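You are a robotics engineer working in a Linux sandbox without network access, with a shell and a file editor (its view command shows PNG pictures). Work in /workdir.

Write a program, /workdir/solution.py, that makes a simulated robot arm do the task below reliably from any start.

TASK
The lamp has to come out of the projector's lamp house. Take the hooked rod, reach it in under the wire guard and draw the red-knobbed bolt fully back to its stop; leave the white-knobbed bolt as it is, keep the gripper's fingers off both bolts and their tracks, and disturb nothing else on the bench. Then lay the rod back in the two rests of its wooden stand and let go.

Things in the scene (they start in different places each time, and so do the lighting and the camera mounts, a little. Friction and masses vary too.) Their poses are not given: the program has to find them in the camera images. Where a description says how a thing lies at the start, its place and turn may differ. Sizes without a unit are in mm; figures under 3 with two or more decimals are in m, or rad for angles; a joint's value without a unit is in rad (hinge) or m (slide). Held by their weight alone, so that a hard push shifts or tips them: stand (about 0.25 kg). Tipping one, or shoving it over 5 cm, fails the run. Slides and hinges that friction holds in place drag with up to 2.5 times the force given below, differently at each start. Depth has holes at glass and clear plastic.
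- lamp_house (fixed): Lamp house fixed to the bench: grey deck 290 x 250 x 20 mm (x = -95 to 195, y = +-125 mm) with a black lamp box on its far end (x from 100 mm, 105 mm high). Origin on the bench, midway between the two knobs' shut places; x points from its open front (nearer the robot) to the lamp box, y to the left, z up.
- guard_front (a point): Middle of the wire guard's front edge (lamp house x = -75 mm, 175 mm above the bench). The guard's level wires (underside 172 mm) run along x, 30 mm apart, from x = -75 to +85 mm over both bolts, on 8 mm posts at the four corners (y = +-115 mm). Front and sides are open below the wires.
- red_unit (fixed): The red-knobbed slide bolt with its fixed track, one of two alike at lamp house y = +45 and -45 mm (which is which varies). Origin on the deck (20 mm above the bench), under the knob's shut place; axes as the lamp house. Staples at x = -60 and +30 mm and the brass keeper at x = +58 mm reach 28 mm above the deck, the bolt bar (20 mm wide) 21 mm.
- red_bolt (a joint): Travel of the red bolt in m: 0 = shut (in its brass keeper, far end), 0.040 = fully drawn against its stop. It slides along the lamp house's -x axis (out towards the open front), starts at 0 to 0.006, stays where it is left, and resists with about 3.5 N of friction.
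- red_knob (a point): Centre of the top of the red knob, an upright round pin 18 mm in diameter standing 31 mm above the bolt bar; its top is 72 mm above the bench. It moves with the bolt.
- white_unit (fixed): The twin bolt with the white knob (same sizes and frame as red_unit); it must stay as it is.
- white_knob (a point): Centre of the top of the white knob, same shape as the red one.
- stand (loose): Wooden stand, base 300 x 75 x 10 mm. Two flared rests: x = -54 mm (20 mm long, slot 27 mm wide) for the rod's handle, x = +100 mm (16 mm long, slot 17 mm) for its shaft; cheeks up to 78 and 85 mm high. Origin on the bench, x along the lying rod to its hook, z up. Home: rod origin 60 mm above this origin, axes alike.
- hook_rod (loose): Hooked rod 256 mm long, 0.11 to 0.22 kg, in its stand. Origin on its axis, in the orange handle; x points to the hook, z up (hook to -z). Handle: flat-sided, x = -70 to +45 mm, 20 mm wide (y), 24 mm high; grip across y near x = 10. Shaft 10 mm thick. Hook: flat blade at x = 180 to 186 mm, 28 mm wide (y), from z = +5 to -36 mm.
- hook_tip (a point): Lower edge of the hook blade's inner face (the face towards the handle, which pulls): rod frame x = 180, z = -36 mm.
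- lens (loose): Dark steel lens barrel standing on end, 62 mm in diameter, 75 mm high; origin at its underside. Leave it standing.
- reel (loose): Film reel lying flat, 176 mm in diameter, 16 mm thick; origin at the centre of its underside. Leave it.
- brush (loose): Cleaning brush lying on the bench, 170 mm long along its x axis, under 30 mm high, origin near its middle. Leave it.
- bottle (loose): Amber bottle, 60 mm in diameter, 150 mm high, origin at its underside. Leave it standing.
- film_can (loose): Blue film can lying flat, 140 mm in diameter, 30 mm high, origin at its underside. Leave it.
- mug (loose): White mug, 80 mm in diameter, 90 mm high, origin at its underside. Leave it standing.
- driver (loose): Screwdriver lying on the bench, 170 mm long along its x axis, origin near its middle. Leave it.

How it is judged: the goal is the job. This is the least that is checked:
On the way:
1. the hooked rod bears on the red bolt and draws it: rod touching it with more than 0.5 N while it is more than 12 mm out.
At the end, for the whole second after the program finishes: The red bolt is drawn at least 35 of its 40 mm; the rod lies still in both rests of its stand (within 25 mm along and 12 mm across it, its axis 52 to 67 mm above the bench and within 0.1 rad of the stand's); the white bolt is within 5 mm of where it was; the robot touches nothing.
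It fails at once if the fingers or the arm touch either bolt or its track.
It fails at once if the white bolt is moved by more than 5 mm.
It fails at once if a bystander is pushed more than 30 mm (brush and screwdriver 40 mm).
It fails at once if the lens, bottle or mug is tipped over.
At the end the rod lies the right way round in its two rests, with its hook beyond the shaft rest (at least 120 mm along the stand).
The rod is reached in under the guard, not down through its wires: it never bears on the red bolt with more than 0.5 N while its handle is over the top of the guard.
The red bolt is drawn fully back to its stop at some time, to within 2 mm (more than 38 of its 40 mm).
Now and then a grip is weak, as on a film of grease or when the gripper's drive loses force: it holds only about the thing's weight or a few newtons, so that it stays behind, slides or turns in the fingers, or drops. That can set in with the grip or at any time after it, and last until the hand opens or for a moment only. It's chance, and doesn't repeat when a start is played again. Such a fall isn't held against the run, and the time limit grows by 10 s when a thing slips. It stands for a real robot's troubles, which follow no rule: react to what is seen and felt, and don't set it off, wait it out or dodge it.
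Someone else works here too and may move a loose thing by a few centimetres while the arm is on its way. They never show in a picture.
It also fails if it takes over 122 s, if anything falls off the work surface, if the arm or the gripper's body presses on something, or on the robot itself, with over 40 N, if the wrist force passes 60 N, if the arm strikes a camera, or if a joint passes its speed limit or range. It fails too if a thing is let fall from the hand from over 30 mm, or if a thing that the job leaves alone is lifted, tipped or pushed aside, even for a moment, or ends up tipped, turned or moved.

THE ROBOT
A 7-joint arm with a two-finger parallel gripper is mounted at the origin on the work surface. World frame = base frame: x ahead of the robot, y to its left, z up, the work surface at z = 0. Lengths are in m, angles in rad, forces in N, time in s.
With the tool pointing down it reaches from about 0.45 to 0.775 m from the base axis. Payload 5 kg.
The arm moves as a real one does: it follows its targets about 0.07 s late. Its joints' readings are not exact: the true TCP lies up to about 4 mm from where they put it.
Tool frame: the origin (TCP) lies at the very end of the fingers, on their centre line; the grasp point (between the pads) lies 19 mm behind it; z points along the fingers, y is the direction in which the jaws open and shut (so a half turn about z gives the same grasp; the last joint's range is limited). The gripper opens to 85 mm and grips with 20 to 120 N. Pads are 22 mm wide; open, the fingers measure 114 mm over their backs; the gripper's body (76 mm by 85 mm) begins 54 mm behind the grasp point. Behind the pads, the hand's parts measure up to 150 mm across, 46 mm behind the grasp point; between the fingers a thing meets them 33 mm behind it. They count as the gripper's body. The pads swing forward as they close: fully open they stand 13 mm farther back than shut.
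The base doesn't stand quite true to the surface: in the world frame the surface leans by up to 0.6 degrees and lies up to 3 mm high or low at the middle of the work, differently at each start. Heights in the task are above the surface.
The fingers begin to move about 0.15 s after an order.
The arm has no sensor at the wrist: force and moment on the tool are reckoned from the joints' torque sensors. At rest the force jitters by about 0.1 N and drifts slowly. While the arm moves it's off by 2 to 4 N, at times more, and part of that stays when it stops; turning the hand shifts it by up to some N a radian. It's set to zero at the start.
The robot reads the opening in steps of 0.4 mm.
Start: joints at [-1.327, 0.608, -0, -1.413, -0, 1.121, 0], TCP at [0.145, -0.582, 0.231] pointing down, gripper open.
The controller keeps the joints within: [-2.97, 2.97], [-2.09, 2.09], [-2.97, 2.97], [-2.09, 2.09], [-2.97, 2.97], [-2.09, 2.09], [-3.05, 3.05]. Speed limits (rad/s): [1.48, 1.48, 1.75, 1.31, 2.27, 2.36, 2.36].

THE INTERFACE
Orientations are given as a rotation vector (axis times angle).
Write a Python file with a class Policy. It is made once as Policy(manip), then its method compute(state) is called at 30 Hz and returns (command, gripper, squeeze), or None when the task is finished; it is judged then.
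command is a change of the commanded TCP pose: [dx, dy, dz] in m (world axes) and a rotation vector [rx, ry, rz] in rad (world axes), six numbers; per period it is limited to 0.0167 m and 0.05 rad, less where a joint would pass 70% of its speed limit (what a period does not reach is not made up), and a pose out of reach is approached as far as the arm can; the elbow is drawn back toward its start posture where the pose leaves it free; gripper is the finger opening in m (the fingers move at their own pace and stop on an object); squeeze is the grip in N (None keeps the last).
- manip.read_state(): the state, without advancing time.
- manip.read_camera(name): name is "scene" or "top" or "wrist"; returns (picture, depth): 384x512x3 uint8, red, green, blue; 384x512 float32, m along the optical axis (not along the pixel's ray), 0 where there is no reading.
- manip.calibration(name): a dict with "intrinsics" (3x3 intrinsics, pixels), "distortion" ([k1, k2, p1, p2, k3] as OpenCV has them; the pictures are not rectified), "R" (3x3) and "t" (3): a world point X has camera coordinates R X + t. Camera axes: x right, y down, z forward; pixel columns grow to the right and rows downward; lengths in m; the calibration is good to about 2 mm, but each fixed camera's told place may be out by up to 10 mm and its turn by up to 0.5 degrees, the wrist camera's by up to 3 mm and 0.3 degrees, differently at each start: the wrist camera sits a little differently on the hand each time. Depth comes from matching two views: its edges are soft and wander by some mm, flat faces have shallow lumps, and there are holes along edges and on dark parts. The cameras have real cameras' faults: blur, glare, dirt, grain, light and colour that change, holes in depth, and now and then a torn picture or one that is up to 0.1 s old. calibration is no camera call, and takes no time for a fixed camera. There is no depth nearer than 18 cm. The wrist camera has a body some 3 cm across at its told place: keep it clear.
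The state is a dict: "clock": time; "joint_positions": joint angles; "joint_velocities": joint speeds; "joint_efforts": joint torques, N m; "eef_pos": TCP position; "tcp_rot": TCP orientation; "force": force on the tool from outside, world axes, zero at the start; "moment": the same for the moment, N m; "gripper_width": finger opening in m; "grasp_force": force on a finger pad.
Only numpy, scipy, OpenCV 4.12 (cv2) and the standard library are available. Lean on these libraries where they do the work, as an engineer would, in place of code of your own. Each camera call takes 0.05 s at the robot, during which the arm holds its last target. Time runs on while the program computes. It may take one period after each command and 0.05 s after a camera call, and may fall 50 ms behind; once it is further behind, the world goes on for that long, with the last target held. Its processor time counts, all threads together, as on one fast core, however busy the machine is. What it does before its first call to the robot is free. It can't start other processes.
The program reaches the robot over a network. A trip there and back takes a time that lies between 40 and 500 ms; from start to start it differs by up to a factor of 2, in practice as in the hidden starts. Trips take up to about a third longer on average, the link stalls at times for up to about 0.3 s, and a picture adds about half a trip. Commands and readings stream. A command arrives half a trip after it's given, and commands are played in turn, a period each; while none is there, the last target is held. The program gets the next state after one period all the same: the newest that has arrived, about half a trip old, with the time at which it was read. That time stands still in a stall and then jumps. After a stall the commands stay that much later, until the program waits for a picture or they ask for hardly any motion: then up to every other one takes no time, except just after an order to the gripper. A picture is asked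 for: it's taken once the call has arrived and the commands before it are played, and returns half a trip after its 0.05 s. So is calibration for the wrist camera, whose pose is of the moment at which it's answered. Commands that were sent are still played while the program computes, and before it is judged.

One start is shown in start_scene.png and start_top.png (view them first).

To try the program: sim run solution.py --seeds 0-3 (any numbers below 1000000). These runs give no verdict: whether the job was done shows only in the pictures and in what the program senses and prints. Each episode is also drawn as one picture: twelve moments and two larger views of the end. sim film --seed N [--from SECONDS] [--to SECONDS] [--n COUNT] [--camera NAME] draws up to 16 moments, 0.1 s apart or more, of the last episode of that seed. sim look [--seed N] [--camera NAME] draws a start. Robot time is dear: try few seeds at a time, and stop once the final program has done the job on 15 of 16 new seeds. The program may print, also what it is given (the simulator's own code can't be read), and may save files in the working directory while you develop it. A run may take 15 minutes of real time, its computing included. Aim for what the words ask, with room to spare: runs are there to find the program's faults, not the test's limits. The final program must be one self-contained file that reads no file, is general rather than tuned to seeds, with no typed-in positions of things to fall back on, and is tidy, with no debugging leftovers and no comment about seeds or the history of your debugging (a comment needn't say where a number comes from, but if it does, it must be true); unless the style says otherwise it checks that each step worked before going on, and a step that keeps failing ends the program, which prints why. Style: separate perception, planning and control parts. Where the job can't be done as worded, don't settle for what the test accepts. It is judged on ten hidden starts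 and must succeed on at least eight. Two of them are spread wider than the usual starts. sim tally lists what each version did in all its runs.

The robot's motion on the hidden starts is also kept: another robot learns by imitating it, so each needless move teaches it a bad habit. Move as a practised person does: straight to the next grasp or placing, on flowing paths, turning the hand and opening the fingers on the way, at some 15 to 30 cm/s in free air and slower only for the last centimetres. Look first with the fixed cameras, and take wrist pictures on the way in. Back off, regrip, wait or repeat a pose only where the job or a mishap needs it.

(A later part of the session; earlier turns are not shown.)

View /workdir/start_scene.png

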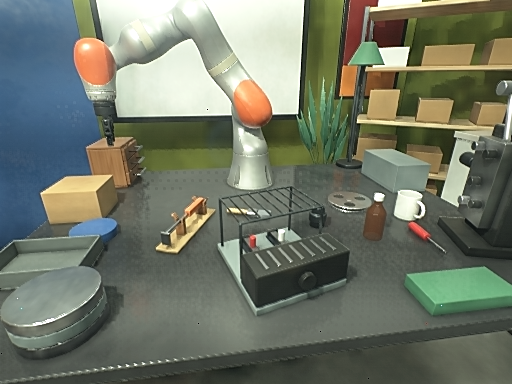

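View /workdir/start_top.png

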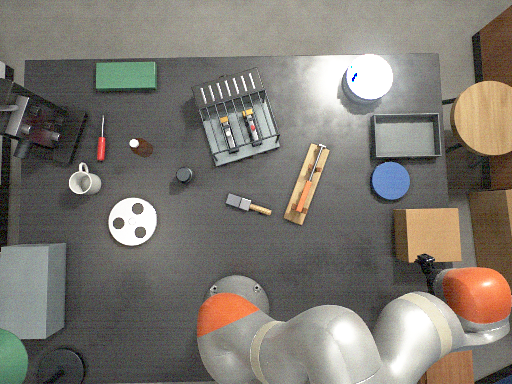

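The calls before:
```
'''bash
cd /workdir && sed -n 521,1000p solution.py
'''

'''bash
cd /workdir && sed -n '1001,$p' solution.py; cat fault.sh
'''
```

```text
# ======================================================================================

SHOULDER = np.array([0, 0, 0.36])
UPPER_ARM, FOREARM = 0.42, 0.40
WRIST = pose(z=-0.299)                # the wrist's centre in the tool frame
MIN_REACH = 0.424                     # shoulder to wrist; the elbow's limit is met at 0.412
FAST, BRISK, SLOW, TURN_RATE = 0.26, 0.15, 0.06, 0.8
OPEN, NARROW, SLIM, SHUT = 0.085, 0.065, 0.040, 0.0
GRIP_X = 0.008                        # where the handle is gripped
LOOK_HEIGHT = 0.170                   # of the grasp point: the rests are then within the depth range
CARRY_HEIGHT = 0.100                  # of the hook's tip: over the rests, the lens and the knobs
HANG_HEIGHT = 0.28                    # of the grasp point: even a rod that hangs down clears them
HOVER_HEIGHT, PULL_HEIGHT = KNOB_TOP + 0.016, 0.055
HOOK_LEAD = 0.045                     # how much further forward a drooping rod comes down
APPROACH = 0.05                       # the last stretch to a grasp runs along the fingers
BEHIND_KNOB = KNOB_RADIUS + 0.009
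FORECOURT = GUARD_FRONT - 0.040       # the hook passes the guard's posts at this x
DIP = np.radians(7)                   # hook down, so that the fingers pass over the lens during the pull


def lean_for_reach(q, tool):
    """Dips each pose until the wrist lies far enough out for the elbow to reach it."""
    extra = np.radians(np.arange(0, 46, 3))
    trials = np.repeat(q[:, None], len(extra), axis=1)
    trials[..., PITCH] += extra
    wrists = (poses(trials.reshape(-1, 6)) @ (tool @ WRIST)[:, 3])[:, :3]
    reach = np.linalg.norm(wrists - SHOULDER, axis=1).reshape(len(q), -1)
    leaned = q.copy()
    leaned[:, PITCH] += [np.interp(MIN_REACH, r, extra) for r in np.maximum.accumulate(reach, axis=1)]
    return leaned


def plan_path(start, frame, legs, blend=0.4):
    """TCP poses, one a period, that take a frame fixed to the hand through legs of (pose, speed).

    Corners are rounded and speeds ramped over `blend` seconds.
    """
    tool = inv(frame)
    corners = np.array([coords(start @ frame)] + [coords(T) for T, _ in legs])
    corners[:, 3:] = np.unwrap(corners[:, 3:], axis=0)
    corners[1:] = lean_for_reach(corners[1:], tool)
    steps = 12
    q = np.vstack([corners[:1]] + [np.linspace(a, b, steps + 1)[1:] for a, b in zip(corners, corners[1:])])
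    q[1:] = lean_for_reach(q[1:], tool)
    T = poses(q)
    travel = np.max([np.linalg.norm(np.diff((T @ point)[:, :3, 3], axis=0), axis=1)
                     for point in (np.eye(4), tool)], axis=0)
    wrists = (T @ tool @ WRIST)[:, :3, 3] - SHOULDER
    elbow = np.arccos(np.clip(((wrists ** 2).sum(axis=1) - UPPER_ARM ** 2 - FOREARM ** 2) / (2 * UPPER_ARM * FOREARM), -1, 1))
    base = np.unwrap(np.arctan2(wrists[:, Y], wrists[:, X]))
    turn = np.max([np.abs(np.diff(elbow)), np.abs(np.diff(base)), np.linalg.norm(np.diff(q[:, 3:], axis=0), axis=1)], axis=0)
    durations = np.maximum(travel / np.repeat([speed for _, speed in legs], steps), turn / TURN_RATE)
    times = np.r_[0, np.cumsum(durations + 1e-6)]
    half = max(round(blend * RATE / 2), 1)
    ticks = np.arange(2 - half, np.ceil(times[-1] * RATE) + half) / RATE
    q = np.column_stack([np.interp(ticks, times, column) for column in q.T])
    window = np.hanning(2 * half + 1)
    return poses(ndimage.convolve1d(q, window / window.sum(), axis=0, mode="nearest")) @ tool


def raised(T, height):
    return pose(z=height) @ T


def at_height(T, height):
    return raised(T, height - T[Z, 3])


def reachable(T, tool):
    return poses(lean_for_reach(coords(T)[None], tool)[0])


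def quarter_turns(rod):
    """How many quarter turns about its axis a rod, or its pose in the pads' frame, is from upright."""
    return round(coords(rod)[ROLL] / (np.pi / 2))


def squared(rod):
    """The rod's frame with its quarter turns taken out."""
    return rod @ pose(roll=-quarter_turns(rod) * np.pi / 2)


class Hold:
    """How the rod sits in the hand. All frames are given in the tool frame."""

    def __init__(self, rod):
        self.rod = rod
        in_pads = inv(PADS) @ rod
        self.turns = quarter_turns(in_pads)
        self.droop = coords(in_pads)[PITCH]
        self.x, _, self.z = inv(squared(in_pads))[:3, 3]     # the grasp point, in the rod's frame
        self.pivot = PADS @ squared(in_pads) @ pose(self.x)
        self.tip = PADS @ squared(in_pads) @ TIP

    @classmethod
    def of_grasp(cls, tcp, rod):
        """The pads centre the handle and line it up with themselves."""
        in_pads = inv(tcp @ PADS) @ rod
        q = coords(in_pads)
        q[[Y, YAW, ROLL]] = 0, 0, quarter_turns(in_pads) * np.pi / 2
        return cls(PADS @ poses(q))

    def differs(self, other):
        return abs(self.x - other.x) > 0.004 or abs(self.z - other.z) > 0.0035 or abs(self.droop - other.droop) > 0.05


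def hook_at(house, x, y, z, yaw=0.0):
    return house @ pose(x, y, z, yaw, DIP)


def fit_for_drawing(hold, house, lane):
    """Whether the rod, held like this, can be hooked behind the knob with the hand clear of everything."""
    if hold.turns or hold.z > 0.016 or not -0.04 < hold.x < 0.035:
        return False
    for height in (HOVER_HEIGHT, PULL_HEIGHT):
        tcp = reachable(hook_at(house, BEHIND_KNOB, lane, height), inv(hold.tip)) @ inv(hold.tip)
        guard = apply(inv(tcp) @ house, GUARD)
        gap = min(hand_shape(0.02).distance(guard).min(), ROD.distance(apply(inv(hold.rod), guard)).min())
        if gap < 0.009 or (inv(house) @ tcp)[Z, 3] < 0.082:
            return False
    return True


def backed_off(pads, distance):
    """The pads drawn back along the fingers."""
    return pads @ pose(z=distance)


def legs_to_look(pads, thing, height, ahead):
    """From the open hand's place to above a thing, high up until it is near."""
    x, y, _, yaw, _, _ = coords(thing)
    look = pose(x, y, height, yaw) @ pose(ahead)
    a, b = coords(pads), coords(look)
    distance = np.linalg.norm(b[:2] - a[:2])
    if a[Z] < min(b[Z] - 0.02, 0.22):
        clear = backed_off(pads, APPROACH) if a[Z] < 0.1 else pads
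        return [(clear, 0.2), (at_height(clear, min(height - 0.03, 0.24)), FAST), (look, FAST)]
    if distance < 0.15 or a[Z] < b[Z] + 0.02:
        return [(look, FAST)]
    via = b + (a - b) * 0.12 / distance
    via[Z] = a[Z] - 0.01
    return [(poses(via), FAST), (look, FAST)]


def grasp_on_fallen_rod(rod, bench, obstacles):
    """A pose for the pads, on the handle or else the shaft, that the hand can come down to untouched, or None."""
    hand, tool = hand_shape(SLIM), inv(PADS)
    fingertips = [(x, y, 0) for x in (-0.011, 0.011) for y in (-SLIM / 2 - 0.007, SLIM / 2 + 0.007)]

    def clear(pads):
        if apply(inv(bench) @ pads @ tool, fingertips)[:, Z].min() < 0.003:
            return False
        p = apply(inv(pads @ tool), obstacles)
        return hand.distance(p[(p[:, Z] < 0.01) & (np.abs(p[:, :2]) < 0.11).all(axis=1)]).min(initial=1) > 0.005

    x, y, z, yaw, pitch, roll = coords(squared(rod))
    on_handle = product((pitch, pitch - 0.17), (GRIP_X, -0.005, 0.022, -0.02, 0.034, -0.035, -0.048, -0.062))
    on_shaft = product((pitch, pitch - 0.17, pitch - 0.35), (0.062, 0.072))
    for lean, along in (*on_handle, *on_shaft):
        for lift in np.arange(0, 0.019 if along < 0.045 else 0.013, 0.002):
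            pads = backed_off(reachable(pose(*apply(rod, (along, 0, 0)), yaw, lean, roll), tool), lift)
            way = [backed_off(pads, s) for s in np.arange(0, APPROACH, 0.015)]
            way += [raised(backed_off(pads, APPROACH), s) for s in np.arange(0, 0.14, 0.015)]
            if all(clear(T) for T in way):
                return pads
    return None


def legs_to_grasp(pads):
    return [(backed_off(pads, APPROACH), FAST), (backed_off(pads, 0.012), BRISK), (pads, 1.5 * SLOW)]


def free_of_stand(rod, stand):
    """A small move of a lying rod after which it can rise without catching under the rests' flares."""
    axis = np.arange(-0.065, 0.181, 0.005)
    points = np.vstack([np.outer(axis, (1, 0, 0)), [(0.183, y, z) for y in (-0.01, 0.01) for z in (-0.032, -0.016)]])
    radii = np.r_[np.where(axis < 0.04, 0.010, 0.005), [0.003] * 4]

    def snag(T):
        return max((radii - STAND.distance(apply(inv(stand) @ raised(T, up), points))).max()
                   for up in np.arange(0, 0.1, 0.005))

    moves = sorted(product((0, -0.012, 0.012, -0.024, 0.024), repeat=2), key=lambda m: np.abs(m).sum())
    options = [raised(squared(rod) @ pose(y=a, yaw=(b - a) / 0.15) @ inv(squared(rod)) @ rod, 0.004) for a, b in moves]
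    return min(options, key=lambda T: max(snag(T), 0.002))


def under_guard(house, tip):
    x, y = (inv(house) @ tip)[:2, 3]
    return GUARD_FRONT - 0.02 < x < 0.2 and abs(y) < GUARD_SIDE


def way_past_posts(house, start, goal):
    """Poses for the hook that keep it in front of the guard's posts between two places outside."""
    a, b = coords(inv(house) @ start), coords(inv(house) @ goal)
    way = []
    for side in np.sign(a[Y] - b[Y]) * np.array([1, -1]):
        y = side * (GUARD_SIDE + 0.02)
        if min(a[Y], b[Y]) < y < max(a[Y], b[Y]):
            q = a + (b - a) * (y - a[Y]) / (b[Y] - a[Y])
            if q[X] > FORECOURT:
                way.append(hook_at(house, FORECOURT, y, CARRY_HEIGHT + 0.005, q[YAW]))
    return way


def way_out(house, lane, outside):
    """Poses for the hook from the guard's mouth, in line with `lane`, towards a place outside."""
    aside = np.clip((inv(house) @ outside)[Y, 3], -GUARD_SIDE - 0.02, GUARD_SIDE + 0.02) - lane
    turn = np.clip(aside / 2, -0.055, 0.055)
    way = [hook_at(house, GUARD_FRONT - 0.005, lane + turn / 5, CARRY_HEIGHT)]
    if abs(aside) > 0.03:
        way.append(hook_at(house, FORECOURT + 0.005, lane + turn, CARRY_HEIGHT))
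    return way + way_past_posts(house, way[-1], outside)


def legs_off_knob(house, tip):
    """If the hook is down among the bolts: a little forward, off the knob, then up as the guard allows."""
    x, y, z, yaw, pitch, roll = coords(inv(house) @ tip)
    x = min(x + 0.007, max(x, BEHIND_KNOB))
    shaft_rise = 0.041 / np.cos(pitch) + (x - GUARD_FRONT) * max(np.tan(pitch), 0)
    height = min(HOVER_HEIGHT + 0.006, GUARD_UNDERSIDE - 0.008 - shaft_rise)
    if z > height - 0.012 or not under_guard(house, tip):
        return []
    return [(house @ pose(x, y, z + 0.003, yaw, pitch, roll), SLOW), (house @ pose(x, y, height, yaw, pitch, roll), BRISK)]


def legs_to_see_hold(house, hold, tcp):
    """Up, if need be, until nothing but the rod is close to the wrist camera."""
    tip, lack = tcp @ hold.tip, LOOK_HEIGHT - (tcp @ PADS)[Z, 3]
    if under_guard(house, tip):
        return legs_off_knob(house, tip)
    return [(raised(tip, lack), BRISK)] if lack > 0.025 else []


def legs_to_height(house, tip):
    """Up to where the hook can travel."""
    if under_guard(house, tip):
        return legs_off_knob(house, tip)
    return [(at_height(tip, CARRY_HEIGHT + 0.005), BRISK)] if tip[Z, 3] < CARRY_HEIGHT - 0.012 else []


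def legs_to_hover(house, tip, lane):
    """In through the guard's open front and over the knob, until the hook hangs just behind it."""
    way = [] if under_guard(house, tip) else way_out(house, lane, tip)[::-1]
    return (legs_to_height(house, tip) + [(T, FAST) for T in way]
            + [(hook_at(house, BEHIND_KNOB, lane, HOVER_HEIGHT), BRISK)])


def legs_to_draw(house, lane, end_x):
    """Down behind the knob and back with it."""
    return [(hook_at(house, BEHIND_KNOB, lane, KNOB_TOP + 0.004), 0.1),
            (hook_at(house, BEHIND_KNOB - 0.001, lane, PULL_HEIGHT), 0.1),
            (hook_at(house, end_x + 0.005, lane, PULL_HEIGHT), SLOW),
            (hook_at(house, end_x, lane, PULL_HEIGHT), 0.015)]


def legs_to_stand(house, tip, stand):
    """From anywhere to where the rod hangs above its rests."""
    goal = stand @ pose(z=LOOK_HEIGHT) @ TIP
    if under_guard(house, tip):
        way = way_out(house, (inv(house) @ tip)[Y, 3], goal)
    else:
        way = way_past_posts(house, tip, goal)
    return legs_to_height(house, tip) + [(T, FAST) for T in way + [goal]]


def seat_for(hold, stand):
    """Where the hold's pivot goes to lay the rod in its rests, with the fingers clear of the handle's rest."""
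    x = max(hold.x, -0.028) if hold.x > -0.05 else -0.08
    return stand @ ROD_HOME @ pose(x, 0, 0.002, pitch=max(hold.droop - 0.35, 0))


def is_seated(rod, stand):
    """Whether the rod lies along both rests, whichever way it is rolled."""
    x, y, z, yaw, pitch, _ = coords(inv(stand @ ROD_HOME) @ rod)
    return -0.03 < x < 0.022 and abs(y) < 0.006 and abs(z) < 0.007 and max(abs(yaw), abs(pitch)) < 0.07


def plan_righting(rod, stand, obstacles):
    """Poses of the pads for taking a seated rod by its round shaft and for laying it back less rolled.

    The turn is shared between the two sides of the stand according to the room the hand has there.
    """
    x, y, z, yaw, pitch, roll = coords(inv(stand) @ rod)
    turn = roll if abs(roll) < 2.0 else roll - np.sign(roll) * np.pi / 2
    along = (x + 0.045 + 0.088) / 2                 # between the handle and the shaft's rest
    hand, tool = hand_shape(SLIM), inv(PADS)

    def ends(tilt):
        take = reachable(stand @ pose(x, y, z, yaw, pitch) @ pose(along - x, roll=tilt), tool)
        lay = stand @ ROD_HOME @ pose(x, 0, 0.002, roll=roll - turn) @ inv(rod) @ take
        return take, lay

    def room(tilt):
        return min(min(hand.distance(apply(inv(T @ tool), obstacles)).min(), 0.03) for T in ends(tilt))

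    tilts = [t for t in turn / 2 + np.radians((0, 5, -5, 10, -10, 15, -15, 20, -20, 25, -25))
             if max(abs(t), abs(t - turn)) < 1.2]
    tilt = max(tilts, key=room)
    return ends(tilt) if room(tilt) > 0.008 else None


def legs_to_seat(seat):
    return [(raised(seat, 0.05), FAST), (raised(seat, 0.014), BRISK), (seat, SLOW)]


def legs_to_stand_hanging(house, hold, tcp, stand):
    """For the pivot of a rod that may droop further: straight out of the guard, then high over everything."""
    tip, pivot, legs = tcp @ hold.tip, tcp @ hold.pivot, []
    x, y, z = (inv(stand) @ pivot)[:3, 3]
    if abs(y) < 0.015 and -0.01 < x - hold.x < 0.06 and z > 0.14 and abs((inv(stand) @ tip)[Y, 3]) < 0.015:
        if (inv(stand) @ tip)[X, 3] > 0.11 or (inv(stand) @ tip)[Z, 3] > 0.095:
            return []
    if under_guard(house, tip):
        way = legs_off_knob(house, tip)
        q = coords(inv(house) @ (way[-1][0] if way else tip))
        q[X] = FORECOURT
        way.append((reachable(house @ poses(q), inv(hold.tip)), BRISK))
        legs = [(T @ inv(hold.tip) @ hold.pivot, speed) for T, speed in way]
        tip, pivot = way[-1][0], legs[-1][0]
    goal = at_height(pose(*stand[:3, X] * HOOK_LEAD) @ seat_for(hold, stand), HANG_HEIGHT)
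    legs.append((at_height(pivot, max(HANG_HEIGHT, pivot[Z, 3])), FAST))
    for corner in way_past_posts(house, tip, goal @ inv(hold.pivot) @ hold.tip):
        x, y, _, yaw, _, _ = coords(corner @ inv(hold.tip) @ hold.pivot)
        legs.append((pose(x, y, HANG_HEIGHT, yaw, coords(goal)[PITCH]), FAST))
    return legs + [(goal, FAST)]


def legs_to_seat_hanging(seat, stand):
    """The hook lands beyond the shaft's rest however far it droops, and the rod levels as the hand sinks."""
    ahead = pose(*stand[:3, X] * HOOK_LEAD) @ seat
    return [(raised(ahead, 0.11), BRISK), (raised(seat, 0.06), 0.1), (raised(seat, 0.005), SLOW)]


# ======================================================================================
# Control
# ======================================================================================

SQUEEZE = 60.0


class Arm:
    """Turns paths into commands. Its moves are generators that yield one command a period."""

    def __init__(self, manip):
        self.manip = manip
        self.cameras = {name: Camera(manip.calibration(name)) for name in ("top", "scene", "wrist")}
        self.state = manip.read_state()
        self.target = tcp_pose(self.state)
        self.mount = inv(self.target) @ self.cameras["wrist"].pose
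        self.opening = OPEN
        self.holding = False              # whether the fingers should have something between them
        self.steady_grip = None           # pad force to expect while nothing slides; None: not watched
        self.bias = np.zeros(3)
        self.idle = RATE                  # periods since the target last moved

    @property
    def force(self):
        return np.array(self.state["force"]) - self.bias

    @property
    def width(self):
        return self.state["gripper_width"]

    @property
    def empty(self):
        return self.width < 0.006

    @property
    def grips_firmly(self):
        return self.state["grasp_force"] > 0.8 * SQUEEZE

    def send(self, T):
        turn = Rotation.from_matrix(T[:3, :3] @ self.target[:3, :3].T).as_rotvec()
        command = np.r_[T[:3, 3] - self.target[:3, 3], turn]
        self.idle = 0 if np.abs(command).max() > 1e-6 else self.idle + 1
        self.target = T
        yield command, self.opening, SQUEEZE

    def pause(self, periods):
        for _ in range(periods):
            yield from self.send(self.target)

    def wait_for(self, condition, seconds):
        for _ in range(int(seconds * RATE)):
            if condition():
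                return True
            yield from self.pause(1)
        return False

    def order_fingers(self, opening):
        self.opening, self.holding, self.steady_grip = opening, False, None
        yield from self.pause(1)

    def watch_grip(self):
        """A rod that slides between the pads makes their force flicker."""
        if self.holding and self.empty:
            raise Mishap("the rod has left the fingers")
        if self.steady_grip is not None and abs(self.state["grasp_force"] - self.steady_grip) > 1.5:
            raise Mishap("the grip faltered")

    def move(self, frame, legs, limit=25.0, blend=0.4):
        """Follows the legs; if the hand meets more than `limit` newtons, eases off and stops."""
        if not legs:
            return
        limit = max(limit, np.linalg.norm(self.force) + 15)
        for T in plan_path(self.target, frame, legs, blend):
            yield from self.send(T)
            if np.linalg.norm(self.force) > limit:
                yield from self.ease_off()
                raise Mishap("the hand met something on its way")
            self.watch_grip()

    def ease_off(self):
        """Returns to where the last reading was taken."""
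        for T in plan_path(self.target, PADS, [(tcp_pose(self.state) @ PADS, FAST)], 0.1):
            yield from self.send(T)

    def feel_for_stop(self, frame, goal, direction, span, resistance):
        """Creeps along `direction` to the goal; returns whether `resistance` N were met within `span` of it.

        The target keeps just ahead of the last reading (plus the arm's give under the load), so
        that neither the link's delay nor a stall can drive the stiff arm far into the stop.
        """
        path = list(plan_path(self.target, frame, [(goal, 0.008)], 0))
        for _ in range(7 * RATE):
            reached = (tcp_pose(self.state) @ frame)[:3, 3]
            left, load = (goal[:3, 3] - reached) @ direction, -self.force @ direction
            self.watch_grip()
            if load > resistance and left < span:
                return True
            if left < 0.0015 or load > 2 * resistance:
                break
            ahead = ((self.target @ frame)[:3, 3] - reached) @ direction
            yield from self.send(path.pop(0) if path and ahead < 0.0015 + load / 13e3 else self.target)
        return False

    def look(self, name, tare=True):
        """A picture with the arm at rest; with `tare`, the force reading is zeroed there too."""
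        yield from self.pause(max(3 - self.idle, 0))
        picture, depth = self.manip.read_camera(name)
        self.state = self.manip.read_state()
        measured = tcp_pose(self.state)
        at_rest = np.abs(self.state["joint_velocities"]).max() < 0.02
        if at_rest and np.linalg.norm(measured[:3, 3] - self.target[:3, 3]) > 0.002:
            self.target = measured        # a limit of the controller has cut the path short
        if tare and np.linalg.norm(self.force) < 12:
            self.bias = np.array(self.state["force"])
        camera = self.cameras[name]
        return View(camera, self.target @ self.mount if name == "wrist" else camera.pose, picture, depth)


# ======================================================================================
# The job
# ======================================================================================

STOP_FORCE = 16.0                     # well above the bolt's greatest drag of 9 N
MAX_MISHAPS, MAX_GRASPS, LAST_START = 12, 7, 112.0


class Job:
    """What is known of the bench, and the steps, each a generator of commands."""

    def __init__(self, manip):
        self.arm = Arm(manip)
        self.top = self.scene = None      # the first views of the fixed cameras
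        self.bench = None
        self.house = self.stand = self.rod = None
        self.house_from_top = self.house_in_scene = None
        self.lane = None                  # the red bolt's y in the lamp house
        self.astray = False               # whether the rod may lie other than upright in its rests
        self.hold = None
        self.hold_checked = False
        self.grasps = self.missed_in_stand = 0
        self.slips = 0                    # since the fingers last closed
        self.drawn = self.done = False

    def run(self):
        troubles = []
        while not self.done:
```

```text
            try:
                yield from self.next_step()
            except Mishap as mishap:
                troubles.append(str(mishap))
                self.report(mishap)
                self.arm.steady_grip, self.hold_checked = None, False
            repeating = len(troubles) >= 4 and len(set(troubles[-4:])) == 1
            if not self.done and (repeating or len(troubles) >= MAX_MISHAPS or self.grasps > MAX_GRASPS
                                  or self.arm.state["clock"] > LAST_START):
                self.report(f"giving up, as {troubles[-1] if troubles else 'the rod will not stay in the fingers'}")
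                return
        self.report("the red bolt is drawn and the rod is back in its stand")

    def report(self, text):
        print(f"{self.arm.state['clock']:5.1f} s: {text}")

    def next_step(self):
        if self.top is None:
            return self.survey_bench()
        if not self.arm.holding:
            return self.recover_rod() if self.astray else self.visit_stand()
        if not self.hold_checked:
            return self.check_hold()
        if self.lane is None:
            return self.find_red_bolt()
        if (not self.drawn and self.arm.grips_firmly and self.slips < 2
                and fit_for_drawing(self.hold, self.house, self.lane)):
            return self.draw_bolt()
        return self.lay_rod_back()

    def survey_bench(self):
        top = yield from self.arm.look("top")
        self.house, self.stand = survey(top)
        self.top, self.rod = top, self.stand @ ROD_HOME

    def true_up_wrist(self, view):
        """On the first wrist picture: corrects the camera's mount and takes the bench's plane."""
        arm = self.arm
        arm.mount = pose(y=mount_offset(view, arm.mount, arm.width)) @ arm.mount
        view = View(view.camera, arm.target @ arm.mount, view.picture, view.depth)
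        bench = view.bench()
        self.stand, self.bench = locate_stand(view, bench, self.stand), bench
        return view

    def update_stand(self, view):
        if not stand_unmoved(view, self.stand):
            self.stand = locate_stand(view, self.bench, self.stand)

    def visit_stand(self):
        """Looks at the rod in its stand and, unless the job is finished, grips its handle and lifts it."""
        arm = self.arm
        yield from self.open_hand()
        yield from arm.move(PADS, legs_to_look(arm.target @ PADS, self.stand, LOOK_HEIGHT + 0.01, GRIP_X + 0.02))
        view = yield from arm.look("wrist")
        if self.bench is None:
            view = self.true_up_wrist(view)
        else:
            self.update_stand(view)
        rod = locate_rod_in_stand(view, self.stand)
        if rod is None:
            self.astray = True
            self.missed_in_stand += 1
            return
        if self.drawn and np.all(np.abs((inv(self.stand) @ rod)[:2, 3]) < (0.015, 0.006)):
            self.done = True
            return
        self.rod, arm.opening = rod, NARROW
        yield from arm.move(PADS, legs_to_grasp(rod @ pose(GRIP_X)))
        yield from self.grip_rod()
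        pivot = arm.target @ self.hold.pivot
        yield from arm.move(self.hold.pivot, [(raised(pivot, 0.02), BRISK), (at_height(pivot, LOOK_HEIGHT + self.stand[Z, 3]), FAST)])
        view = yield from arm.look("wrist")
        yield from self.check_hold(view)
        self.update_stand(view)

    def open_hand(self):
        """Low down there may be little room round the fingers, so they open only a little."""
        arm = self.arm
        low = arm.target[Z, 3] < 0.08
        arm.opening = max(arm.opening, SLIM) if low else OPEN
        if low and not (yield from arm.wait_for(lambda: arm.width > 0.035, 1.5)):
            raise Mishap("the fingers do not open")

    def search_rod(self):
        """Looks down on where the rod was last known, from higher up if need be."""
        arm = self.arm
        yield from self.open_hand()
        for height in (0.29, 0.42):
            yield from arm.move(PADS, legs_to_look(arm.target @ PADS, self.rod, height, 0.08))
            view = yield from arm.look("wrist")
            if np.linalg.norm((inv(self.stand) @ self.rod)[:2, 3]) < 0.1:
                self.update_stand(view)
            rod = find_rod(view, self.bench, self.stand, self.house)
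            if rod is not None:
                self.rod = rod
                return view
        raise Mishap("the rod is not to be seen")

    def recover_rod(self):
        """Picks the rod up wherever it lies, or turns it upright if it lies rolled in its rests."""
        arm = self.arm
        view = yield from self.search_rod()
        if is_seated(self.rod, self.stand):
            self.astray = abs(coords(self.rod)[ROLL]) > 0.35
            if self.astray:
                yield from self.turn_rod_upright()
                return
            if self.missed_in_stand < 2:
                return
        obstacles = np.vstack([obstacles_round(view, self.bench, self.rod), apply(self.house, GUARD)])
        pads = grasp_on_fallen_rod(self.rod, self.bench, obstacles)
        if pads is None:
            raise Mishap("the hand has no room to take the rod where it lies")
        yield from self.take_rod(pads)
        hold = self.hold
        tip = free_of_stand(arm.target @ hold.rod, self.stand) @ inv(hold.rod) @ hold.tip
        height = HOVER_HEIGHT + 0.006 if under_guard(self.house, tip) else CARRY_HEIGHT + 0.03
        yield from arm.move(hold.tip, [(tip, SLOW), (at_height(tip, max(height, tip[Z, 3] + 0.03)), BRISK)])

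    def turn_rod_upright(self):
        arm = self.arm
        ends = plan_righting(self.rod, self.stand, clutter(self.top, self.house_from_top, self.house, self.stand))
        if ends is None:
            raise Mishap("the hand has no room to turn the rod upright")
        take, lay = ends
        rod_in_pads = inv(take) @ self.rod
        yield from self.take_rod(take)
        yield from arm.move(PADS, [(raised(take, 0.045), BRISK), (raised(lay, 0.045), BRISK),
                                   (raised(lay, 0.014), BRISK), (lay, SLOW)])
        self.rod = lay @ rod_in_pads
        yield from arm.order_fingers(SLIM)

    def take_rod(self, pads):
        self.arm.opening = SLIM
        yield from self.arm.move(PADS, [(at_height(backed_off(pads, APPROACH), 0.22), FAST)] + legs_to_grasp(pads))
        yield from self.grip_rod()

    def grip_rod(self):
        arm = self.arm
        self.grasps += 1
        yield from arm.order_fingers(SHUT)
        if self.lane is None and not self.astray:
            self.scene = (yield from arm.look("scene", tare=False)), self.rod      # while the fingers close
        yield from arm.wait_for(lambda: arm.empty or arm.grips_firmly, 1.3)
        if not (arm.grips_firmly and not arm.empty and arm.width < 0.03):
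            raise Mishap("the fingers get no firm grip on the rod")
        arm.holding = True
        self.hold, self.hold_checked, self.slips = Hold.of_grasp(arm.target, self.rod), False, 0

    def check_hold(self, view=None):
        """Sees whether the rod is still in the fingers, and how it sits there."""
        arm = self.arm
        self.rod = tcp_pose(arm.state) @ self.hold.rod
        if view is None and not arm.empty:
            yield from arm.move(self.hold.tip, legs_to_see_hold(self.house, self.hold, arm.target))
            view = yield from arm.look("wrist")
        rod, misfit = (None, 1.0) if arm.empty else locate_rod_in_hand(view, arm.mount, self.hold.rod)
        if rod is None:
            self.report("the fingers are empty")
            arm.holding, arm.steady_grip = False, None
            self.astray, self.scene = True, None                # the fall may have shifted the stand
            return
        if misfit > 0.35:
            arm.steady_grip = None
            yield from arm.move(PADS, [(raised(arm.target @ PADS, 0.015), BRISK)])
            raise Mishap("the rod cannot be made out between the fingers")
        shifted = Hold(rod).differs(self.hold)
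        if shifted:
            self.hold = Hold(rod)
            self.slips += 1
            self.report("the rod has shifted in the fingers")
        arm.steady_grip = arm.state["grasp_force"] if arm.grips_firmly else None
        self.hold_checked = not (shifted and self.slips == 1 and arm.grips_firmly)   # is it still sliding?

    def find_red_bolt(self):
        """Places the lamp house with the scene camera, which is first trued up on the stand."""
        (scene, rod), self.scene = self.scene or ((yield from self.arm.look("scene")), self.rod), None
        self.house_from_top = locate_house(self.top, self.house)
        self.house_in_scene = centre_on_knobs(scene, locate_house(scene, self.house_from_top))
        self.lane = BOLT_Y * red_side([(self.top, self.house_from_top), (scene, self.house_in_scene)])
        self.house = onto(self.bench, camera_shift(scene, self.stand, rod) @ self.house_in_scene)

    def draw_bolt(self):
        """Brings the hook behind the red knob, checks that in a picture, and pulls until the stop is felt."""
        arm, hold = self.arm, self.hold
        yield from arm.move(hold.tip, legs_to_hover(self.house, arm.target @ hold.tip, self.lane))
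        scene = yield from arm.look("scene")
        arm.watch_grip()
        hand = inv(self.house) @ arm.target
        seen = locate_hook(scene, self.house_in_scene, self.house_in_scene @ hand @ hold.rod)
        error = np.zeros(3) if seen is None else seen - (hand @ hold.tip)[:3, 3]
        if seen is None or np.abs(error).max() > 0.008:
            yield from self.check_hold()
            if self.hold is not hold or not arm.holding:
                return
            if np.abs(error).max() > 0.02:
                self.slips += 2
                raise Mishap("the hook is not where the hand should have it")
        house = self.house @ pose(*-error)
        stop = KNOB_RADIUS - BOLT_TRAVEL
        margin = 0.004 if seen is None else 0.0
        yield from arm.move(hold.tip, legs_to_draw(house, self.lane, stop - 0.0015 + margin), limit=35, blend=0.25)
        beyond = hook_at(house, stop - 0.009, self.lane, PULL_HEIGHT)
        if not (yield from arm.feel_for_stop(hold.tip, beyond, -house[:3, X], 0.013 + margin, STOP_FORCE)):
            self.slips += 1
            raise Mishap("the bolt's stop was not felt")
        self.drawn, self.slips = True, 0

    def lay_rod_back(self):
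        """Carries the rod to its stand, lays it in the rests and lets go."""
        arm, hold = self.arm, self.hold
        doubtful = self.slips > 0 or hold.droop > 0.2 or not arm.grips_firmly
        if doubtful:
            arm.steady_grip = None
            yield from arm.move(hold.pivot, legs_to_stand_hanging(self.house, hold, arm.target, self.stand))
        else:
            yield from arm.move(hold.tip, legs_to_stand(self.house, arm.target @ hold.tip, self.stand))
        view = yield from arm.look("wrist")
        yield from self.check_hold(view)
        if not arm.holding or (self.hold is not hold and not doubtful):
            return
        self.update_stand(view)
        hold, seat = self.hold, seat_for(self.hold, self.stand)
        try:
            if doubtful:
                arm.steady_grip = None    # the rests are meant to turn the rod level in the fingers
                yield from arm.move(hold.pivot, legs_to_seat_hanging(seat, self.stand), limit=35)
                yield from arm.feel_for_stop(hold.pivot, seat, -self.stand[:3, Z], np.inf, STOP_FORCE)
            else:
                yield from arm.move(hold.pivot, legs_to_seat(seat))
        except Mishap as mishap:
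            if (inv(seat) @ arm.target @ hold.pivot)[Z, 3] > 0.015:
                raise
            self.report(f"{mishap}, but the rod is between its rests")
        self.rod, self.astray = self.stand @ ROD_HOME, doubtful or hold.turns != 0
        yield from arm.order_fingers(NARROW)
        if self.drawn:
            yield from self.check_bolt()                        # while the fingers open

    def check_bolt(self):
        """If a post hides the knob, the stop that was felt has to do."""
        scene = yield from self.arm.look("scene", tare=False)
        knob = locate_knob(scene, self.house_in_scene, np.sign(self.lane))
        if knob is not None and knob[X] > 0.005 - BOLT_TRAVEL:
            self.drawn = False
            self.report("the red knob is not at its stop")


class Policy:
    def __init__(self, manip):
        self.job = Job(manip)
        self.steps = self.job.run()

    def compute(self, state):
        self.job.arm.state = state
        return next(self.steps, None)
sh build.sh; sed "s/^FAULT=None/FAULT=$2/" dbg.py > f$1.py; sim run f$1.py --seeds $1-$1 | grep -v -e 'score' -e '  hook [0-9]' -e knobs -e register -e printed:; rm f$1.py
```

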